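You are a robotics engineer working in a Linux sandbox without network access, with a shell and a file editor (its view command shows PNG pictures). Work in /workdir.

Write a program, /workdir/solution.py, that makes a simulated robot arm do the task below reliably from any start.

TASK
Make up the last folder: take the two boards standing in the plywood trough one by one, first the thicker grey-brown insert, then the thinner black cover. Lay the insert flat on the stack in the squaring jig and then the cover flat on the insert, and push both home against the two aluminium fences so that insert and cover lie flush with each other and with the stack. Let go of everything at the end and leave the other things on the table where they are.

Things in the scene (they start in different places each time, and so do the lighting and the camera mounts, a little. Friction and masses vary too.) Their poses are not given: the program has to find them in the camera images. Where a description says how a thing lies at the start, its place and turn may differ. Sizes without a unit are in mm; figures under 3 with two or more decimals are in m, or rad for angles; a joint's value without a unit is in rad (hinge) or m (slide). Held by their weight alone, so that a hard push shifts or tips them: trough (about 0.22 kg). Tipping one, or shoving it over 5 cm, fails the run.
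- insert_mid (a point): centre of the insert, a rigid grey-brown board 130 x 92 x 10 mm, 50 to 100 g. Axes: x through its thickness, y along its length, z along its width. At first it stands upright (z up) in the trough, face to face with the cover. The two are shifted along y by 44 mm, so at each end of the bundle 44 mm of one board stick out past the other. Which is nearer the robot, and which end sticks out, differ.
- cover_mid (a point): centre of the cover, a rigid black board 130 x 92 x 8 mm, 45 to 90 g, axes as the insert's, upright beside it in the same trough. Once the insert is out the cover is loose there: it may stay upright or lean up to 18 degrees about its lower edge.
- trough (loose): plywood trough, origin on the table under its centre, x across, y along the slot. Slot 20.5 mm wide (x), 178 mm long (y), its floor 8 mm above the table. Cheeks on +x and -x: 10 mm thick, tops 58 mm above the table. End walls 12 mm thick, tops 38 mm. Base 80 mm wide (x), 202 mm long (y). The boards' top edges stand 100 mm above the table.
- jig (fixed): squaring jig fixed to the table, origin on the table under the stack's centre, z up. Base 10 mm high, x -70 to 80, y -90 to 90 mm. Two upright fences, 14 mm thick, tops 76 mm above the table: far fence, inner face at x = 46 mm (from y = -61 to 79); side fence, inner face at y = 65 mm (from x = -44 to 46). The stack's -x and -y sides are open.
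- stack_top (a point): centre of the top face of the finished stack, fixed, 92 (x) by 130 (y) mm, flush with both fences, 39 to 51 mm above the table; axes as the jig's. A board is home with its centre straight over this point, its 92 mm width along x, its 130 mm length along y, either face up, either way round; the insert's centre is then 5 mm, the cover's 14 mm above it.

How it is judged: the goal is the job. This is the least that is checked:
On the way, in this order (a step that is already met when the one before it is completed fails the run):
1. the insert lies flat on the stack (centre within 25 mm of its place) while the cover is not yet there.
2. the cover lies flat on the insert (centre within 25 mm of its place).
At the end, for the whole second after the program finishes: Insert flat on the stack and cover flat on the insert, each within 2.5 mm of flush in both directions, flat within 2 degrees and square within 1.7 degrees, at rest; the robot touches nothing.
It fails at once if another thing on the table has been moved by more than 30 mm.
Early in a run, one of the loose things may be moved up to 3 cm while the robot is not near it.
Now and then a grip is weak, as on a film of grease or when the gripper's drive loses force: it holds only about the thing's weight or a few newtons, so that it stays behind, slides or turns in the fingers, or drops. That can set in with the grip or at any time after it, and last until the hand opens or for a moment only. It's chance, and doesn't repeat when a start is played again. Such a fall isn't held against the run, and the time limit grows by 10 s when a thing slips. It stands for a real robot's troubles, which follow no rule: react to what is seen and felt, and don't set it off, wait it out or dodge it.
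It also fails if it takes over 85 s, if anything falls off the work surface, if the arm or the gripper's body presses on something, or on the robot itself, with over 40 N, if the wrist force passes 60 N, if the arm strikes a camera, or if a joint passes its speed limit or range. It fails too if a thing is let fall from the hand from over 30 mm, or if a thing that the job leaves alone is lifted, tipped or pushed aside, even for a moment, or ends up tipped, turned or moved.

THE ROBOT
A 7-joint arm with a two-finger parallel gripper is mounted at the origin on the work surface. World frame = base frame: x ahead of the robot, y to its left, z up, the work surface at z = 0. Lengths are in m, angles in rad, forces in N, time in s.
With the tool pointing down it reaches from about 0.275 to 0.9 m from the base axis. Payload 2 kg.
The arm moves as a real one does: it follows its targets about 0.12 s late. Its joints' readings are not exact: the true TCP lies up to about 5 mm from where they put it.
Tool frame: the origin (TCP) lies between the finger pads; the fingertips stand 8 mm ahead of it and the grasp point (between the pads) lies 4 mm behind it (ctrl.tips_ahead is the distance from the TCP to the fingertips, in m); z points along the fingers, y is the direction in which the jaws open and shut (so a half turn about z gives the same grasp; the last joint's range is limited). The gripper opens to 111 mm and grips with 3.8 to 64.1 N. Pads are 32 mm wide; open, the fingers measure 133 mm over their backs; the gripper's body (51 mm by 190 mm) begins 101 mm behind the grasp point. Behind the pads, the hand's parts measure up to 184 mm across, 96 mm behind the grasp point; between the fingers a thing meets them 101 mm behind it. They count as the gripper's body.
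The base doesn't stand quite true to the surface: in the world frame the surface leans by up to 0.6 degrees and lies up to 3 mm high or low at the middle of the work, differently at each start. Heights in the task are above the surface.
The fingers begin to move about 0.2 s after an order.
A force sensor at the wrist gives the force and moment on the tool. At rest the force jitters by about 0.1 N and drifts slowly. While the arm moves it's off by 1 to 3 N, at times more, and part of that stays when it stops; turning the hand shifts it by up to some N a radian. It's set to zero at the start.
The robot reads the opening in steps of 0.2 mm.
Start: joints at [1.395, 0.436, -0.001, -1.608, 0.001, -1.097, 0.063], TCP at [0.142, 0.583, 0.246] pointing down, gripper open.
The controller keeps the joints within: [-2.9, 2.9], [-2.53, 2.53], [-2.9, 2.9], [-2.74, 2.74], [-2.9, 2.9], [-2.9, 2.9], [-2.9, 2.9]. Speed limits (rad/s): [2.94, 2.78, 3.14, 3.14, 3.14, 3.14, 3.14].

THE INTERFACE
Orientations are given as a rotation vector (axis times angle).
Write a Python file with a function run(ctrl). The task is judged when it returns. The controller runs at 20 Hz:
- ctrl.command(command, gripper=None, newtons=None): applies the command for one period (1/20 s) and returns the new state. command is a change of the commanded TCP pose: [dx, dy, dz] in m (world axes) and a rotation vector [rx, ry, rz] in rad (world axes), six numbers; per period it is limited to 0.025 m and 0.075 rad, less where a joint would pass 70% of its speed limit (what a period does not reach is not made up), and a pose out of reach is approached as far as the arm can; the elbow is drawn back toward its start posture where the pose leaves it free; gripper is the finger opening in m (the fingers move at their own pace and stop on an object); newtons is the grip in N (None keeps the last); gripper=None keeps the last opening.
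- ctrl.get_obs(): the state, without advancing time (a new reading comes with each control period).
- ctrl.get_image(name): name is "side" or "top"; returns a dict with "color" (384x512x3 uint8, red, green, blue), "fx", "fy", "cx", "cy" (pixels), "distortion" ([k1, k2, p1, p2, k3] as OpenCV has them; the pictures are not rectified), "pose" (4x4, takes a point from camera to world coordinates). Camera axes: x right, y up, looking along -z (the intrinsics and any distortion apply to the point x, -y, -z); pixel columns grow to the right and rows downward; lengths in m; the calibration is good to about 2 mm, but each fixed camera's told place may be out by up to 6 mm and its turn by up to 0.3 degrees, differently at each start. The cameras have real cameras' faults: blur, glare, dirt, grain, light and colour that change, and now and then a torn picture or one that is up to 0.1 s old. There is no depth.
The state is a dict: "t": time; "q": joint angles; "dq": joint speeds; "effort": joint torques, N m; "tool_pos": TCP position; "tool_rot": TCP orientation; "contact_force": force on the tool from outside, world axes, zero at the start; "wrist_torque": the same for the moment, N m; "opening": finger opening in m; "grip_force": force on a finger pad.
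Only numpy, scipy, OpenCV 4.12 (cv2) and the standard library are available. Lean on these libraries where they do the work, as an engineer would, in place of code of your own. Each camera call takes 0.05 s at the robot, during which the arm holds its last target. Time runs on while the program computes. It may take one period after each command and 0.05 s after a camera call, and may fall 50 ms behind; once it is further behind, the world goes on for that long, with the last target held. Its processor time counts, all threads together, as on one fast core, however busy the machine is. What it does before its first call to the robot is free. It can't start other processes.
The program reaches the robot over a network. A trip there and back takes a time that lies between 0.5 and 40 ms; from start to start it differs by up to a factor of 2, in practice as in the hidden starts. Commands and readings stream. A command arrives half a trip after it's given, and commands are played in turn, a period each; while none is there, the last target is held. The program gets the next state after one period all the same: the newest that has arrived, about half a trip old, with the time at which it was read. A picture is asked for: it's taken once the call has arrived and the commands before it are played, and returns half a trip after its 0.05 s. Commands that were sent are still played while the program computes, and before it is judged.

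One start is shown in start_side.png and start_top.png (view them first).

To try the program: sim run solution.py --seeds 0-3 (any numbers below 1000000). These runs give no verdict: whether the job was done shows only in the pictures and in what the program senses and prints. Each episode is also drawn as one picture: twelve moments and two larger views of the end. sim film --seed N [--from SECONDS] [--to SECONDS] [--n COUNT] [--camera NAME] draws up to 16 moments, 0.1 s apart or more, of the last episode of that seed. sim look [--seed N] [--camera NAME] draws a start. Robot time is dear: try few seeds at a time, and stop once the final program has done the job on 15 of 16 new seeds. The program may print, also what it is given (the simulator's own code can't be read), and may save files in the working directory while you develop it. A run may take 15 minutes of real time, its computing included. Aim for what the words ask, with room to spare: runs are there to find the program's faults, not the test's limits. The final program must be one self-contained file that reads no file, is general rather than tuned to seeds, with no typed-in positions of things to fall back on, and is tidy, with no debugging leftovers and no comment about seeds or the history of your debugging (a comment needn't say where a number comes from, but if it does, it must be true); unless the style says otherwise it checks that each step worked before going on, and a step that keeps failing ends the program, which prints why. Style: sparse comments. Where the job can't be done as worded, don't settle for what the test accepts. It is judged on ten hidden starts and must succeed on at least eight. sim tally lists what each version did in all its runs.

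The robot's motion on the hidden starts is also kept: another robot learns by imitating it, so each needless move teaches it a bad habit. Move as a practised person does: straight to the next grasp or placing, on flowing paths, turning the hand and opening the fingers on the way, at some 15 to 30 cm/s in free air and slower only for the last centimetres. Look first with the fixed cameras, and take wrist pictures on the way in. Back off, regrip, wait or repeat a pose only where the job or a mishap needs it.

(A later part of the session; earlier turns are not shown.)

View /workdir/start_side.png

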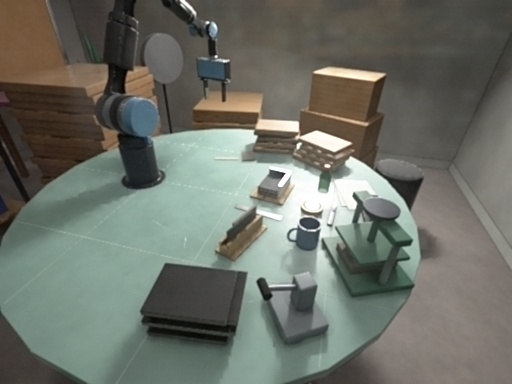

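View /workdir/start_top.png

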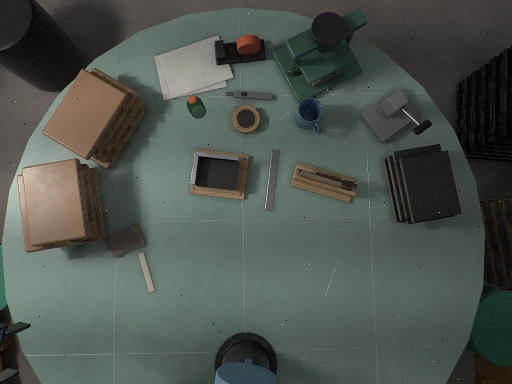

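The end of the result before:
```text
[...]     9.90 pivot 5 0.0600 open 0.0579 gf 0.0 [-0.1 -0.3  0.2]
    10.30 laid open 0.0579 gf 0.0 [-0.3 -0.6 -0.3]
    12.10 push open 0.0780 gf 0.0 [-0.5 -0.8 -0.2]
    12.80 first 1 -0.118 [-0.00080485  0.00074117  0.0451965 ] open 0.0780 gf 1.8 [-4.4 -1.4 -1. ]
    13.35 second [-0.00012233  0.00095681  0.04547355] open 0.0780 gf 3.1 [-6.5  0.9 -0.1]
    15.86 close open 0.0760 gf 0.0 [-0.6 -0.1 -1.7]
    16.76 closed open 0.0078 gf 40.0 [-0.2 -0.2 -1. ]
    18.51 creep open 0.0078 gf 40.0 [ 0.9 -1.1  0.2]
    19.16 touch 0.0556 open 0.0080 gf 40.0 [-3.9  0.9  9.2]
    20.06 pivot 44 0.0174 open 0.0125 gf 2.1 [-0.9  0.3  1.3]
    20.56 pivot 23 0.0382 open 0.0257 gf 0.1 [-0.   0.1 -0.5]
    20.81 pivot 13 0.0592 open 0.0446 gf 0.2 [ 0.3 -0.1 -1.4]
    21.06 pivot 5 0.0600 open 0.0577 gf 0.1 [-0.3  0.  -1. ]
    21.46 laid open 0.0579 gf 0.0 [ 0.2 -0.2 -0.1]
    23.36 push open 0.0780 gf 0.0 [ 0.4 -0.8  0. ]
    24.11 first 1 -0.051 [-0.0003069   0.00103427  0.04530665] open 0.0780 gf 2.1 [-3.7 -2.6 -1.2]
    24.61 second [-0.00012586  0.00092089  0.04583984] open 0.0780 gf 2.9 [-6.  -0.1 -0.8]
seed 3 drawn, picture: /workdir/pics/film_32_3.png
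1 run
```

View /workdir/pics/film_32_3.png

```bash
cd /workdir; sim film --seed 3 --from 7.6 --to 13.6 --n 16; cat > show.py <<'E'
import pickle,sys,numpy as np
np.set_printoptions(precision=3,suppress=True,linewidth=190,floatmode='fixed',sign=' ')
log,ims=pickle.load(open(f'data/run{sys.argv[1]}.pkl','rb'))
a,b=float(sys.argv[2]),float(sys.argv[3]);st=int(sys.argv[4]) if len(sys.argv)>4 else 1
for o in [o for o in log if a<=o['t']<=b][::st]:
    print('%.2f'%o['t'],(o['tool_pos']*1e3).round(1).tolist(),'g %.1f o %.1f gf %.1f'%((o['g'] or 0)*1e3,o['opening']*1e3,o['grip_force']),o['contact_force'].round(1).tolist(),o['wrist_torque'])
E
python3 show.py 3 4.6 10.3
```

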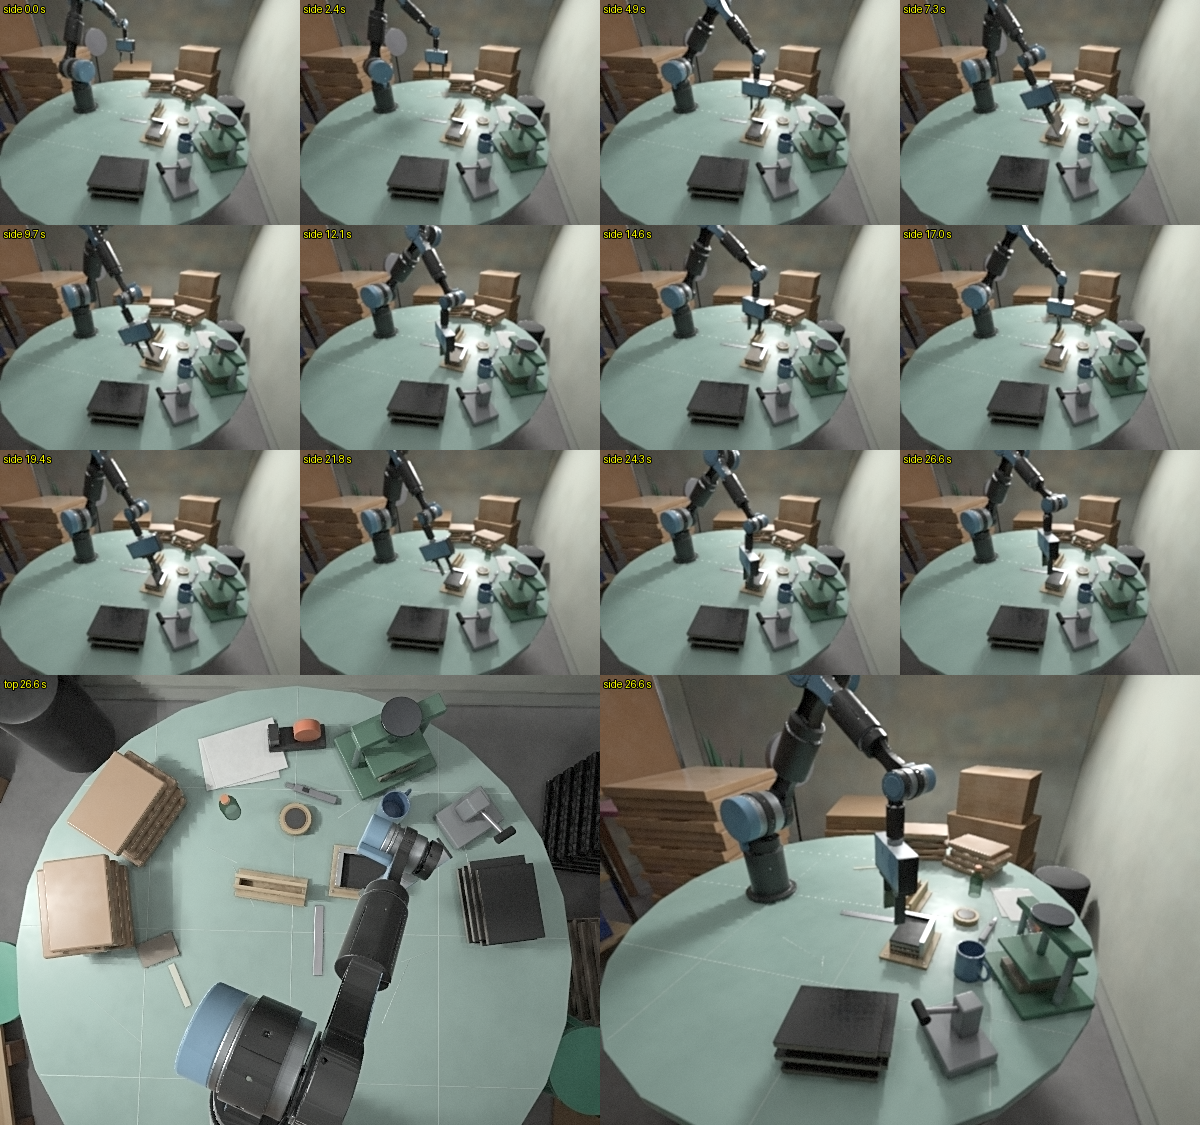

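```text
picture: /workdir/pics/part_0_3.png
4.60 [585.1, -15.0, 110.3] g 44.0 o 44.0 gf 0.0 [-0.1, 0.1, 0.0] [-0.019  0.003  0.002]
4.65 [584.5, -15.3, 102.3] g 44.0 o 44.0 gf 0.0 [-0.2, 0.1, -0.5] [-0.015  0.009  0.004]
4.70 [584.1, -15.4, 95.0] g 44.0 o 44.0 gf 0.0 [0.0, 0.2, -0.0] [-0.012  0.008 -0.005]
4.75 [583.9, -15.5, 89.0] g 44.0 o 44.0 gf 0.0 [0.2, -0.1, -1.1] [-0.021  0.002  0.002]
4.80 [583.7, -15.5, 84.4] g 0.0 o 44.0 gf 0.0 [-0.2, 0.0, -1.9] [-0.010 -0.006  0.001]
4.85 [583.6, -15.4, 81.8] g 0.0 o 44.0 gf 0.0 [-0.4, 0.3, -1.6] [-0.012  0.005 -0.001]
4.90 [583.7, -15.3, 81.0] g 0.0 o 44.0 gf 0.0 [-0.6, 0.1, -0.8] [-0.002  0.014  0.003]
4.95 [584.2, -15.3, 81.2] g 0.0 o 44.0 gf 0.0 [-0.8, -0.0, -0.5] [-0.017  0.014  0.006]
5.00 [584.7, -15.3, 81.8] g 0.0 o 42.0 gf 0.0 [-0.3, -0.2, -0.8] [-0.021  0.005  0.000]
5.05 [585.1, -15.3, 82.4] g 0.0 o 32.2 gf 0.0 [0.1, -0.2, -0.6] [-0.018  0.001  0.003]
5.10 [585.2, -15.3, 82.8] g 0.0 o 19.5 gf 0.0 [0.2, -0.3, -0.3] [-0.014 -0.007 -0.003]
5.15 [585.4, -15.3, 83.1] g 0.0 o 10.0 gf 39.9 [-0.3, 0.7, -0.4] [ 0.070  0.056  0.017]
5.20 [585.3, -15.2, 83.1] g 0.0 o 10.0 gf 39.9 [-0.1, -0.2, -1.1] [-0.044  0.018  0.005]
5.25 [585.2, -15.3, 83.1] g 0.0 o 10.0 gf 39.9 [-0.1, -0.0, -0.8] [-0.032 -0.014 -0.002]
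5.30 [585.2, -15.3, 83.0] g 0.0 o 10.0 gf 39.9 [-0.3, 0.3, 1.8] [ 0.103  0.060 -0.001]
5.35 [585.2, -15.3, 83.0] g 0.0 o 10.0 gf 39.9 [-0.2, 0.5, 1.9] [ 0.104  0.136  0.009]
5.40 [585.2, -15.3, 83.0] g 0.0 o 10.0 gf 39.9 [-0.4, 0.4, 2.6] [ 0.132  0.100  0.007]
5.45 [585.2, -15.3, 83.0] g 0.0 o 10.0 gf 39.9 [-0.3, 0.5, 2.9] [ 0.133  0.099  0.013]
5.50 [585.2, -15.3, 83.0] g 0.0 o 10.0 gf 39.9 [-0.5, 0.5, 3.3] [ 0.172  0.116  0.009]
5.55 [585.2, -15.3, 83.0] g 0.0 o 10.0 gf 39.9 [-0.4, 0.4, 3.8] [ 0.185  0.129  0.010]
5.60 [585.2, -15.3, 83.0] g 0.0 o 10.0 gf 39.9 [-0.5, 0.4, 4.3] [ 0.202  0.134  0.007]
5.65 [585.2, -15.3, 83.0] g 0.0 o 10.0 gf 39.9 [-0.3, 0.7, 4.7] [ 0.230  0.147  0.006]
5.70 [585.2, -15.3, 83.0] g 0.0 o 10.0 gf 39.9 [-0.6, 0.8, 4.8] [ 0.241  0.156  0.016]
5.75 [585.2, -15.3, 83.0] g 0.0 o 10.0 gf 39.9 [-0.2, 0.8, 2.4] [ 0.210  0.091  0.012]
5.80 [585.2, -15.3, 83.3] g 0.0 o 10.0 gf 39.9 [0.4, -0.1, -1.9] [-0.049 -0.031  0.007]
5.85 [584.3, -15.4, 84.7] g 0.0 o 10.0 gf 39.9 [0.4, -0.1, -2.7] [-0.091 -0.209 -0.092]
5.90 [583.2, -15.5, 88.2] g 0.0 o 10.0 gf 39.9 [-0.5, 0.2, -2.8] [-0.088 -0.176 -0.055]
5.95 [582.8, -15.6, 94.4] g 0.0 o 10.0 gf 39.9 [0.7, -0.2, -2.4] [-0.100 -0.164 -0.042]
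6.00 [583.0, -15.6, 102.9] g 0.0 o 10.0 gf 39.9 [-1.1, -0.0, -2.3] [-0.045  0.007  0.001]
6.05 [583.5, -15.6, 112.8] g 0.0 o 10.0 gf 39.9 [-0.5, -0.6, -0.8] [-0.046 -0.004  0.001]
6.10 [584.1, -15.6, 123.5] g 0.0 o 10.0 gf 39.9 [0.2, -0.6, -1.2] [-0.049  0.001  0.002]
6.15 [584.5, -15.6, 134.5] g 0.0 o 10.0 gf 39.9 [-0.3, -0.5, -1.1] [-0.044 -0.003  0.001]
6.20 [584.9, -15.8, 145.2] g 0.0 o 10.0 gf 39.9 [-0.5, -0.6, -0.5] [-0.000  0.017  0.010]
6.25 [585.7, -16.8, 155.2] g 0.0 o 10.0 gf 39.9 [-0.4, 1.2, -0.2] [ 0.048  0.015 -0.002]
6.30 [586.8, -19.6, 164.0] g 0.0 o 10.0 gf 39.9 [-0.2, 1.5, -0.1] [ 0.111  0.009 -0.000]
6.35 [588.0, -25.2, 171.5] g 0.0 o 10.0 gf 39.9 [-0.1, 2.6, -0.7] [ 0.119  0.011  0.008]
6.40 [589.4, -33.8, 177.4] g 0.0 o 10.0 gf 39.9 [0.5, 2.0, -0.7] [ 0.092  0.052  0.008]
6.45 [590.9, -44.8, 181.1] g 0.0 o 10.0 gf 39.9 [0.3, 0.5, 0.1] [ 0.059  0.060  0.016]
6.50 [592.2, -57.5, 182.8] g 0.0 o 10.0 gf 39.9 [-0.3, 0.6, 0.3] [ 0.027  0.095  0.007]
6.55 [593.5, -71.2, 182.8] g 0.0 o 10.0 gf 39.9 [-0.5, 0.7, -0.9] [ 0.005  0.133  0.007]
6.60 [594.7, -85.6, 181.9] g 0.0 o 10.0 gf 39.9 [0.1, 0.4, 0.7] [ 0.018  0.178  0.012]
6.65 [596.0, -100.9, 180.9] g 0.0 o 10.0 gf 39.9 [0.4, 2.0, -1.5] [ 0.083  0.200  0.019]
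6.70 [597.4, -117.3, 180.1] g 0.0 o 10.0 gf 39.9 [-0.3, 1.2, -1.3] [ 0.007  0.253 -0.000]
6.75 [599.0, -134.1, 179.5] g 0.0 o 10.0 gf 39.9 [0.9, 0.9, -0.4] [-0.017  0.286 -0.000]
6.80 [600.7, -150.6, 178.9] g 0.0 o 10.0 gf 39.9 [0.1, -0.3, -1.5] [-0.025  0.336 -0.000]
6.85 [602.5, -166.7, 178.4] g 0.0 o 10.0 gf 39.9 [-0.3, -0.1, -1.6] [-0.031  0.372 -0.003]
6.90 [604.2, -182.5, 177.8] g 0.0 o 10.0 gf 39.9 [0.1, -0.3, -1.7] [-0.031  0.404 -0.004]
6.95 [605.8, -197.7, 177.2] g 0.0 o 10.0 gf 39.9 [-0.3, 0.1, -1.4] [-0.042  0.440 -0.009]
7.00 [607.6, -212.2, 176.4] g 0.0 o 10.0 gf 39.9 [0.3, -0.6, -0.5] [-0.032  0.484 -0.018]
7.05 [609.6, -225.8, 174.9] g 0.0 o 10.0 gf 39.9 [0.4, -0.5, -0.0] [-0.060  0.486 -0.026]
7.10 [611.9, -238.2, 172.3] g 0.0 o 10.0 gf 39.9 [0.4, -0.4, -0.3] [-0.074  0.504 -0.035]
7.15 [614.1, -249.0, 168.0] g 0.0 o 10.0 gf 39.9 [0.8, -0.7, -1.3] [-0.074  0.517 -0.042]
7.20 [616.1, -257.9, 162.1] g 0.0 o 10.0 gf 39.9 [-0.2, -1.4, -0.6] [-0.090  0.545 -0.051]
7.25 [617.7, -264.5, 155.2] g 0.0 o 10.0 gf 39.9 [-0.0, -1.3, -0.8] [-0.097  0.579 -0.051]
7.30 [619.0, -268.7, 147.9] g 0.0 o 10.0 gf 39.9 [-0.3, -1.3, -1.6] [-0.104  0.611 -0.060]
7.35 [620.1, -270.4, 140.9] g 0.0 o 10.0 gf 39.9 [-0.7, -1.2, -1.2] [-0.086  0.628 -0.051]
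7.40 [621.7, -270.1, 134.4] g 0.0 o 10.0 gf 39.9 [-0.3, -0.5, -1.8] [-0.018  0.603 -0.021]
7.45 [623.2, -268.4, 128.8] g 0.0 o 10.0 gf 39.9 [-0.2, -0.1, -1.4] [-0.005  0.601 -0.005]
7.50 [624.4, -266.2, 124.5] g 0.0 o 10.0 gf 39.9 [0.8, -0.1, -1.7] [ 0.021  0.604  0.001]
7.55 [625.3, -264.2, 121.9] g 0.0 o 10.0 gf 39.9 [0.3, 0.1, -2.1] [ 0.048  0.607  0.020]
7.60 [626.1, -263.0, 120.9] g 0.0 o 10.0 gf 39.9 [-0.1, -0.1, -1.0] [ 0.038  0.594  0.017]
7.65 [626.7, -262.7, 120.7] g 0.0 o 10.0 gf 39.9 [-0.1, -0.3, -0.8] [ 0.011  0.586  0.009]
7.70 [627.3, -262.7, 120.7] g 0.0 o 10.0 gf 39.9 [-0.1, -0.3, -0.6] [ 0.011  0.566  0.006]
7.75 [627.6, -262.6, 120.3] g 0.0 o 10.0 gf 39.9 [-0.0, -0.1, -0.7] [ 0.011  0.563 -0.002]
7.80 [627.6, -262.7, 119.5] g 0.0 o 10.0 gf 39.9 [-0.2, -0.6, -0.7] [ 0.012  0.568  0.005]
7.85 [627.5, -262.9, 118.3] g 0.0 o 10.0 gf 39.9 [-0.1, -0.5, -0.6] [ 0.006  0.585 -0.001]
7.90 [627.2, -263.1, 116.9] g 0.0 o 10.0 gf 39.9 [-0.5, -0.3, -0.4] [ 0.005  0.584  0.007]
7.95 [626.9, -263.4, 115.4] g 0.0 o 10.0 gf 39.9 [-0.3, -0.1, -0.7] [ 0.003  0.594 -0.002]
8.00 [626.8, -263.8, 114.2] g 0.0 o 10.0 gf 39.9 [-3.2, 0.3, 7.6] [ 0.399  0.061  0.135]
8.05 [627.2, -264.4, 113.4] g 8.0 o 10.3 gf 4.0 [-1.9, 0.0, 3.6] [ 0.081  0.239  0.032]
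8.10 [627.3, -264.7, 112.8] g 8.0 o 10.5 gf 4.0 [-2.5, -0.4, 5.2] [-0.034  0.255 -0.019]
8.15 [627.2, -264.5, 112.9] g 8.4 o 10.5 gf 4.1 [-0.1, -0.6, 1.5] [-0.072  0.190 -0.042]
8.20 [626.8, -264.1, 113.2] g 8.7 o 10.5 gf 4.0 [-0.0, -0.5, 0.7] [-0.061  0.270 -0.030]
8.25 [626.5, -263.7, 113.5] g 9.0 o 10.3 gf 3.9 [-0.0, -0.0, -0.2] [-0.009  0.422 -0.003]
8.30 [626.4, -263.7, 113.9] g 9.5 o 10.1 gf 4.0 [0.0, -0.1, 0.2] [ 0.005  0.409  0.008]
8.35 [626.2, -263.6, 114.0] g 10.0 o 10.1 gf 4.0 [0.6, -0.4, 0.0] [-0.029  0.390 -0.011]
8.40 [625.5, -263.5, 113.8] g 10.5 o 10.1 gf 4.0 [0.4, -0.4, 1.0] [ 0.046  0.243  0.021]
8.45 [624.6, -263.8, 113.5] g 11.2 o 10.1 gf 4.1 [0.3, 0.2, 1.8] [ 0.130  0.089  0.064]
8.50 [623.6, -263.9, 113.2] g 11.9 o 10.3 gf 4.1 [0.3, -0.0, 1.9] [ 0.083  0.051  0.035]
8.55 [622.5, -263.9, 112.6] g 12.7 o 10.7 gf 4.2 [0.6, -0.2, 1.6] [ 0.032  0.052  0.018]
8.60 [621.2, -263.7, 111.9] g 13.5 o 10.9 gf 4.3 [0.7, 0.1, 2.0] [ 0.014  0.045  0.000]
8.65 [619.7, -263.6, 110.9] g 14.4 o 11.3 gf 4.4 [0.6, 0.1, 2.5] [ 0.008  0.034  0.006]
8.70 [618.1, -263.5, 109.8] g 15.4 o 11.9 gf 4.5 [0.2, 0.0, 2.5] [ 0.021  0.039 -0.001]
8.75 [616.3, -263.4, 108.6] g 16.4 o 12.5 gf 4.6 [-0.1, 0.2, 2.6] [ 0.024  0.040 -0.001]
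8.80 [614.5, -263.3, 107.2] g 17.5 o 13.1 gf 4.4 [-0.8, 0.1, 3.1] [ 0.010  0.114 -0.005]
8.85 [612.7, -263.1, 105.7] g 18.7 o 13.7 gf 3.3 [-0.9, -0.1, 2.4] [ 0.010  0.257 -0.005]
8.90 [610.8, -262.9, 104.2] g 19.9 o 14.7 gf 2.2 [-0.5, -0.2, 0.9] [ 0.025  0.361  0.008]
8.95 [608.9, -262.6, 102.6] g 21.2 o 15.5 gf 0.9 [-0.2, -0.0, 0.2] [ 0.027  0.484  0.008]
9.00 [607.0, -262.4, 100.9] g 22.6 o 16.5 gf 0.2 [0.4, -0.4, -0.6] [ 0.025  0.540 -0.005]
9.05 [605.3, -262.1, 99.0] g 24.1 o 17.7 gf 0.1 [-0.2, 0.4, -0.9] [ 0.026  0.560 -0.012]
9.10 [603.8, -262.0, 96.8] g 25.7 o 18.9 gf 0.1 [0.3, 0.0, -0.4] [ 0.030  0.546  0.000]
9.15 [602.3, -261.9, 94.5] g 27.3 o 20.1 gf 0.1 [-0.0, -0.5, -0.4] [ 0.019  0.548  0.000]
9.20 [600.9, -261.8, 91.9] g 30.6 o 21.5 gf 0.1 [-0.3, -0.3, -0.5] [ 0.020  0.543  0.002]
9.25 [599.5, -261.6, 89.3] g 34.6 o 22.9 gf 0.1 [-0.5, -0.2, -0.2] [ 0.022  0.554 -0.004]
9.30 [598.3, -261.5, 86.7] g 38.8 o 24.3 gf 0.1 [-0.5, -0.2, -0.0] [ 0.035  0.555 -0.001]
9.35 [597.2, -261.4, 84.0] g 43.0 o 25.9 gf 0.1 [-0.7, -0.1, -0.6] [ 0.028  0.569 -0.002]
9.40 [596.5, -261.4, 81.5] g 47.3 o 28.1 gf 0.1 [-0.5, -0.3, -0.6] [ 0.039  0.565  0.012]
9.45 [596.3, -261.5, 79.2] g 51.6 o 31.2 gf 0.1 [-0.6, -0.5, -0.3] [ 0.044  0.561 -0.003]
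9.50 [596.7, -261.7, 77.1] g 55.9 o 35.0 gf 0.1 [0.1, -0.6, 0.1] [ 0.043  0.536 -0.006]
9.55 [597.1, -261.6, 74.9] g 58.0 o 39.0 gf 0.1 [-0.0, -0.5, -0.2] [ 0.026  0.516 -0.005]
9.60 [597.2, -261.4, 72.9] g 58.0 o 43.2 gf 0.1 [-0.4, -0.3, -0.8] [ 0.041  0.559  0.006]
9.65 [597.5, -261.1, 72.0] g 58.0 o 47.4 gf 0.1 [0.0, -0.1, -1.4] [ 0.058  0.542  0.012]
9.70 [597.8, -261.1, 72.3] g 58.0 o 51.7 gf 0.1 [-0.5, -0.0, -0.9] [ 0.046  0.562  0.018]
9.75 [597.5, -261.2, 73.1] g 58.0 o 55.3 gf 0.1 [0.8, -0.5, -0.2] [-0.002  0.499 -0.013]
9.80 [595.9, -260.7, 73.9] g 58.0 o 57.1 gf 0.0 [0.0, -0.1, -0.2] [ 0.022  0.496  0.005]
9.85 [593.7, -260.2, 74.6] g 58.0 o 57.7 gf 0.0 [0.1, -0.3, -0.2] [ 0.034  0.511  0.014]
9.90 [591.2, -260.0, 75.2] g 58.0 o 57.9 gf 0.0 [-0.1, -0.3, 0.2] [ 0.041  0.519  0.011]
9.95 [588.9, -260.0, 75.6] g 58.0 o 57.9 gf 0.0 [-0.0, -0.2, 0.1] [ 0.043  0.517  0.006]
10.00 [586.8, -260.3, 75.9] g 58.0 o 57.9 gf 0.0 [-0.2, -0.2, -0.5] [ 0.034  0.520  0.008]
10.05 [584.9, -260.5, 76.0] g 58.0 o 57.9 gf 0.0 [-0.2, 0.1, -0.6] [ 0.028  0.528 -0.001]
10.10 [583.3, -260.6, 75.9] g 58.0 o 57.9 gf 0.0 [0.3, 0.1, -0.5] [ 0.018  0.520  0.001]
10.15 [582.0, -260.5, 75.7] g 58.0 o 57.9 gf 0.0 [-0.1, -0.3, -0.4] [ 0.029  0.527 -0.004]
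10.20 [580.9, -260.3, 75.6] g 58.0 o 57.9 gf 0.0 [-0.3, -0.4, -0.2] [ 0.029  0.527  0.003]
10.25 [580.0, -260.1, 75.4] g 58.0 o 57.9 gf 0.0 [-0.2, -0.5, -0.7] [ 0.032  0.526 -0.005]
10.30 [579.4, -259.9, 75.4] g 58.0 o 57.9 gf 0.0 [-0.3, -0.6, -0.3] [ 0.036  0.523 -0.002]
```

View /workdir/pics/part_0_3.png

```bash
cd /workdir; python3 show.py 3 11.9 13.9; python3 show.py 3 19.1 21.5 2; python3 - <<'E'
import pickle,cv2
log,ims=pickle.load(open('data/run3.pkl','rb'))
print([(n,round(o['t'],2)) for n,i,o in ims])
z=[cv2.resize(i['color'][80:280,150:420,::-1],None,fx=3,fy=3,interpolation=cv2.INTER_CUBIC) for n,i,o in ims[2:]]
cv2.imwrite('z.png',cv2.vconcat([cv2.hconcat(z[:2]),cv2.hconcat(z[2:])]))
E
```

View /workdir/z.png

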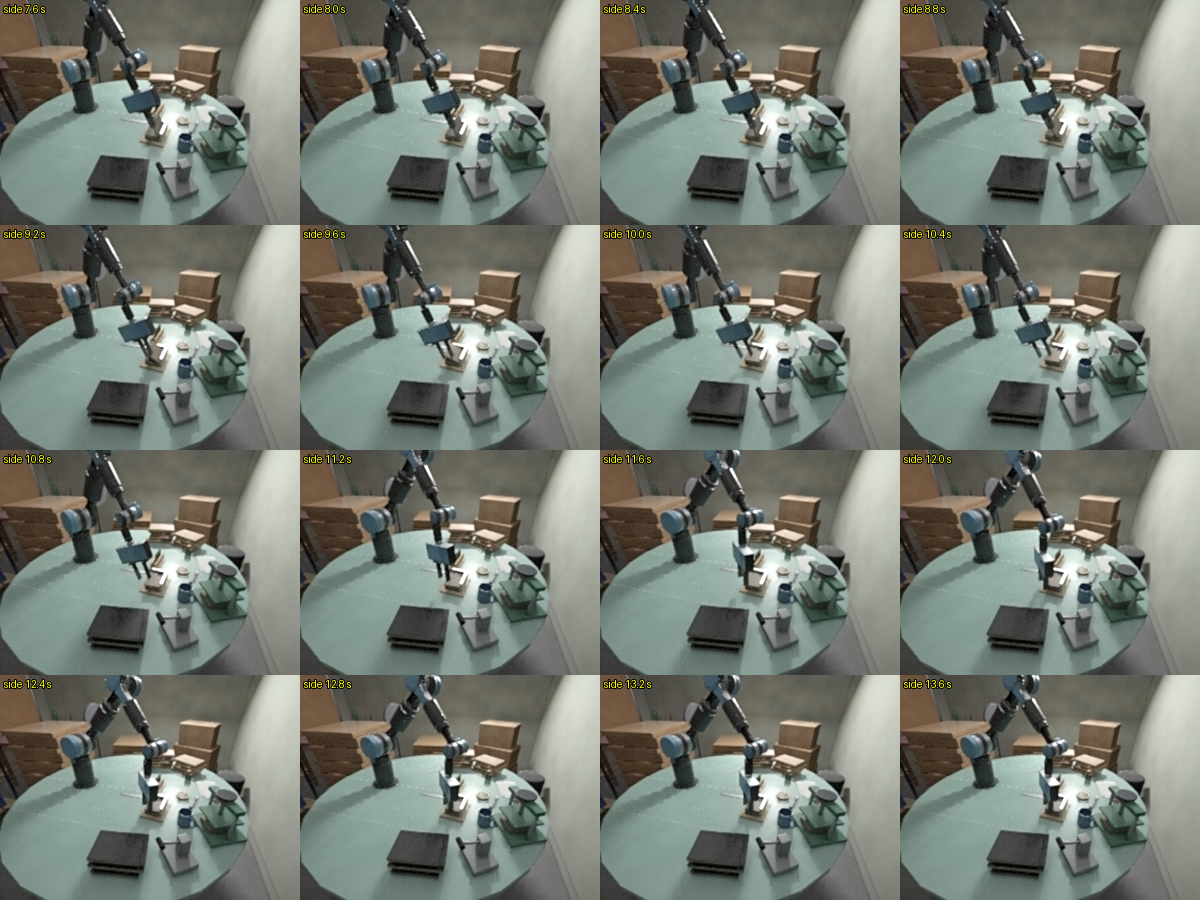

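```text
11.90 [565.2, -264.0, 49.1] g 78.0 o 78.0 gf 0.0 [0.0, -0.3, -1.1] [-0.028  0.050  0.003]
11.95 [565.5, -263.0, 46.0] g 78.0 o 78.0 gf 0.0 [0.3, -0.1, -1.4] [-0.031  0.028 -0.005]
12.00 [566.7, -261.8, 44.7] g 78.0 o 78.0 gf 0.0 [-0.6, -0.1, -1.2] [-0.024  0.082  0.002]
12.05 [569.5, -260.6, 44.7] g 78.0 o 78.0 gf 0.0 [-0.9, -0.7, -1.0] [-0.030  0.074  0.000]
12.10 [573.3, -259.4, 45.4] g 78.0 o 78.0 gf 0.0 [-0.5, -0.8, -0.2] [-0.037  0.024 -0.002]
12.15 [577.1, -257.6, 46.2] g 78.0 o 78.0 gf 0.0 [-0.1, -0.6, -0.1] [-0.024 -0.001 -0.001]
12.20 [580.6, -255.5, 46.6] g 78.0 o 78.0 gf 0.0 [-0.4, -0.4, -0.1] [-0.023 -0.014 -0.005]
12.25 [583.6, -253.4, 46.7] g 78.0 o 78.0 gf 0.0 [0.2, -0.3, 0.2] [-0.014 -0.013 -0.008]
12.30 [585.9, -251.4, 46.5] g 78.0 o 78.0 gf 0.1 [-0.3, -0.2, -0.0] [-0.027  0.005 -0.006]
12.35 [587.2, -250.0, 46.1] g 78.0 o 78.0 gf 0.4 [-0.8, -0.6, 0.1] [-0.107  0.188 -0.027]
12.40 [587.9, -248.8, 45.6] g 78.0 o 78.0 gf 0.4 [-0.6, -0.7, 0.8] [-0.087  0.135 -0.028]
12.45 [588.3, -248.0, 45.2] g 78.0 o 78.0 gf 0.4 [-0.7, -0.8, 0.4] [-0.082  0.135 -0.021]
12.50 [588.7, -247.5, 44.7] g 78.0 o 78.0 gf 0.5 [-0.9, -0.6, 0.4] [-0.082  0.172 -0.019]
12.55 [589.1, -247.1, 44.5] g 78.0 o 78.0 gf 0.8 [-1.8, -0.7, 0.5] [-0.081  0.332 -0.030]
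12.60 [589.4, -246.9, 44.5] g 78.0 o 78.0 gf 1.3 [-2.8, -0.7, 0.3] [-0.120  0.625 -0.070]
12.65 [589.9, -246.5, 44.7] g 78.0 o 78.0 gf 0.6 [-1.7, -0.5, -0.9] [-0.033  0.311 -0.022]
12.70 [590.7, -245.9, 44.8] g 78.0 o 78.0 gf 0.3 [-1.0, -0.5, -0.7] [-0.064  0.165 -0.011]
12.75 [591.5, -245.4, 45.1] g 78.0 o 78.0 gf 0.7 [-1.5, -1.0, -0.8] [-0.096  0.337 -0.037]
12.80 [592.0, -245.0, 45.2] g 78.0 o 78.0 gf 1.8 [-4.4, -1.4, -1.0] [-0.275  0.955 -0.118]
12.85 [592.2, -244.8, 45.3] g 78.0 o 78.0 gf 2.6 [-6.3, -2.3, -1.2] [-0.428  1.400 -0.188]
12.90 [592.3, -244.7, 45.3] g 78.0 o 78.0 gf 3.1 [-6.4, -2.2, -1.2] [-0.524  1.483 -0.212]
12.95 [592.2, -244.8, 45.4] g 78.0 o 78.0 gf 1.4 [-3.0, -1.6, -1.5] [-0.356  0.706 -0.120]
13.00 [592.2, -245.0, 45.6] g 78.0 o 78.0 gf 1.2 [-2.6, -0.0, -1.4] [ 0.031  0.570 -0.028]
13.05 [592.2, -245.0, 45.9] g 78.0 o 78.0 gf 1.2 [-2.4, 0.2, -1.3] [ 0.065  0.555 -0.021]
13.10 [592.2, -245.0, 46.1] g 78.0 o 78.0 gf 1.2 [-2.7, 0.2, -1.2] [ 0.097  0.576 -0.024]
13.15 [592.3, -245.0, 46.2] g 78.0 o 78.0 gf 1.3 [-2.7, 0.3, -1.4] [ 0.111  0.607 -0.011]
13.20 [592.4, -245.0, 46.2] g 78.0 o 78.0 gf 1.9 [-4.1, 0.9, -1.0] [ 0.211  0.891  0.018]
13.25 [592.5, -245.0, 46.0] g 78.0 o 78.0 gf 2.4 [-5.1, 1.0, -0.6] [ 0.255  1.098  0.014]
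13.30 [592.6, -244.9, 45.7] g 78.0 o 78.0 gf 2.6 [-5.5, 0.8, -0.5] [ 0.187  1.161 -0.016]
13.35 [592.7, -244.8, 45.5] g 78.0 o 78.0 gf 3.1 [-6.5, 0.9, -0.1] [ 0.218  1.393 -0.014]
13.40 [592.8, -244.8, 45.4] g 78.0 o 78.0 gf 3.8 [-7.6, 1.1, -0.2] [ 0.245  1.665 -0.003]
13.45 [592.8, -244.8, 45.2] g 78.0 o 78.0 gf 4.0 [-7.8, 1.2, 1.0] [ 0.224  1.620 -0.010]
13.50 [592.7, -244.8, 45.2] g 78.0 o 78.0 gf 2.9 [-3.6, 0.5, -0.1] [ 0.042  0.798 -0.035]
13.55 [592.5, -245.1, 45.5] g 78.0 o 78.0 gf 2.1 [-1.6, 0.8, -1.1] [ 0.128  0.332  0.014]
13.60 [592.2, -246.0, 46.0] g 78.0 o 78.0 gf 1.6 [0.3, -0.1, -1.7] [ 0.002 -0.036  0.003]
13.65 [591.1, -247.3, 46.6] g 78.0 o 78.0 gf 0.0 [0.9, 0.1, -1.0] [-0.017 -0.035  0.002]
13.70 [589.3, -248.7, 48.2] g 78.0 o 78.0 gf 0.0 [0.0, -0.4, -1.8] [-0.038 -0.014 -0.011]
13.75 [586.9, -249.5, 52.4] g 78.0 o 78.0 gf 0.0 [-0.4, -1.4, -1.5] [-0.062 -0.025  0.002]
13.80 [584.4, -249.7, 60.8] g 78.0 o 78.0 gf 0.0 [-1.3, -0.8, -2.0] [-0.041  0.058 -0.001]
13.85 [583.6, -249.5, 73.4] g 78.0 o 78.0 gf 0.0 [-0.6, -1.4, -2.6] [-0.028  0.026 -0.004]
13.90 [583.9, -248.8, 89.2] g 78.0 o 78.0 gf 0.0 [-0.3, -1.4, -1.8] [-0.090  0.019 -0.003]
19.11 [632.9, -212.4, 124.7] g 0.0 o 7.8 gf 40.0 [-0.1, -0.0, -0.9] [ 0.044  0.591  0.011]
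19.21 [633.6, -213.0, 122.6] g 6.0 o 8.4 gf 3.9 [-2.4, 0.2, 4.8] [ 0.069  0.291  0.010]
19.31 [633.2, -212.8, 121.8] g 6.4 o 8.6 gf 4.0 [0.0, -0.9, 0.8] [-0.106  0.288 -0.094]
19.41 [632.3, -211.9, 122.6] g 7.0 o 8.2 gf 3.9 [0.1, -0.2, 0.2] [ 0.025  0.403  0.008]
19.51 [631.8, -212.4, 123.2] g 8.0 o 8.0 gf 4.0 [0.4, -0.7, -1.0] [ 0.019  0.556 -0.010]
19.61 [630.6, -212.4, 122.8] g 9.2 o 8.0 gf 4.0 [0.3, 0.3, 1.2] [ 0.104  0.215  0.053]
19.71 [628.6, -213.1, 122.0] g 10.6 o 8.4 gf 4.1 [0.7, 0.3, 2.0] [ 0.124  0.088  0.070]
19.81 [625.5, -213.1, 120.3] g 12.3 o 9.2 gf 4.3 [0.8, 0.1, 2.8] [ 0.088  0.100  0.060]
19.91 [622.1, -212.8, 118.0] g 14.3 o 10.3 gf 4.2 [-1.7, 0.7, 4.8] [ 0.087  0.195  0.045]
20.01 [618.4, -212.5, 115.1] g 16.5 o 11.7 gf 3.2 [-1.3, 0.5, 3.2] [ 0.039  0.295  0.019]
20.11 [614.8, -212.1, 112.1] g 19.0 o 13.5 gf 0.7 [-0.4, -0.6, -0.5] [ 0.006  0.508 -0.013]
20.21 [611.1, -211.6, 108.2] g 21.8 o 15.5 gf 0.1 [-0.6, -0.1, -0.4] [ 0.034  0.565  0.001]
20.31 [607.9, -211.2, 103.5] g 24.9 o 17.9 gf 0.1 [-1.0, 0.2, -0.6] [ 0.030  0.572  0.002]
20.41 [605.1, -210.9, 98.3] g 32.1 o 20.5 gf 0.1 [-0.3, -0.1, -0.7] [ 0.040  0.554  0.002]
20.51 [602.8, -210.7, 93.1] g 40.3 o 23.5 gf 0.1 [-0.6, -0.1, 0.2] [ 0.037  0.571  0.008]
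20.61 [601.8, -210.7, 88.3] g 48.7 o 28.7 gf 0.1 [0.1, 0.2, -0.0] [ 0.035  0.575  0.002]
20.71 [602.6, -210.9, 84.0] g 57.2 o 36.4 gf 0.1 [-0.0, -0.6, -0.8] [ 0.039  0.505  0.007]
20.81 [602.9, -210.6, 81.0] g 58.0 o 44.6 gf 0.2 [0.3, -0.1, -1.4] [ 0.036  0.545 -0.004]
20.91 [603.2, -210.5, 82.3] g 58.0 o 53.1 gf 0.1 [0.6, 0.1, -0.7] [ 0.062  0.519  0.013]
21.01 [600.1, -210.0, 84.3] g 58.0 o 57.3 gf 0.1 [0.2, 0.2, -0.7] [ 0.039  0.537  0.004]
21.11 [595.4, -209.4, 85.3] g 58.0 o 57.9 gf 0.0 [-0.4, 0.2, -0.3] [ 0.046  0.521 -0.002]
21.21 [591.6, -209.6, 85.6] g 58.0 o 57.9 gf 0.0 [0.4, -0.1, -0.4] [ 0.030  0.521  0.004]
21.31 [588.7, -209.7, 85.4] g 58.0 o 57.9 gf 0.0 [0.1, -0.1, -0.2] [ 0.031  0.516 -0.001]
21.41 [586.7, -209.5, 85.1] g 58.0 o 57.9 gf 0.0 [0.2, -0.2, -0.4] [ 0.029  0.521 -0.008]
[('top', 0.07), ('side', 0.15), ('side', 4.07), ('top', 4.15), ('side', 15.18), ('top', 15.26)]
```

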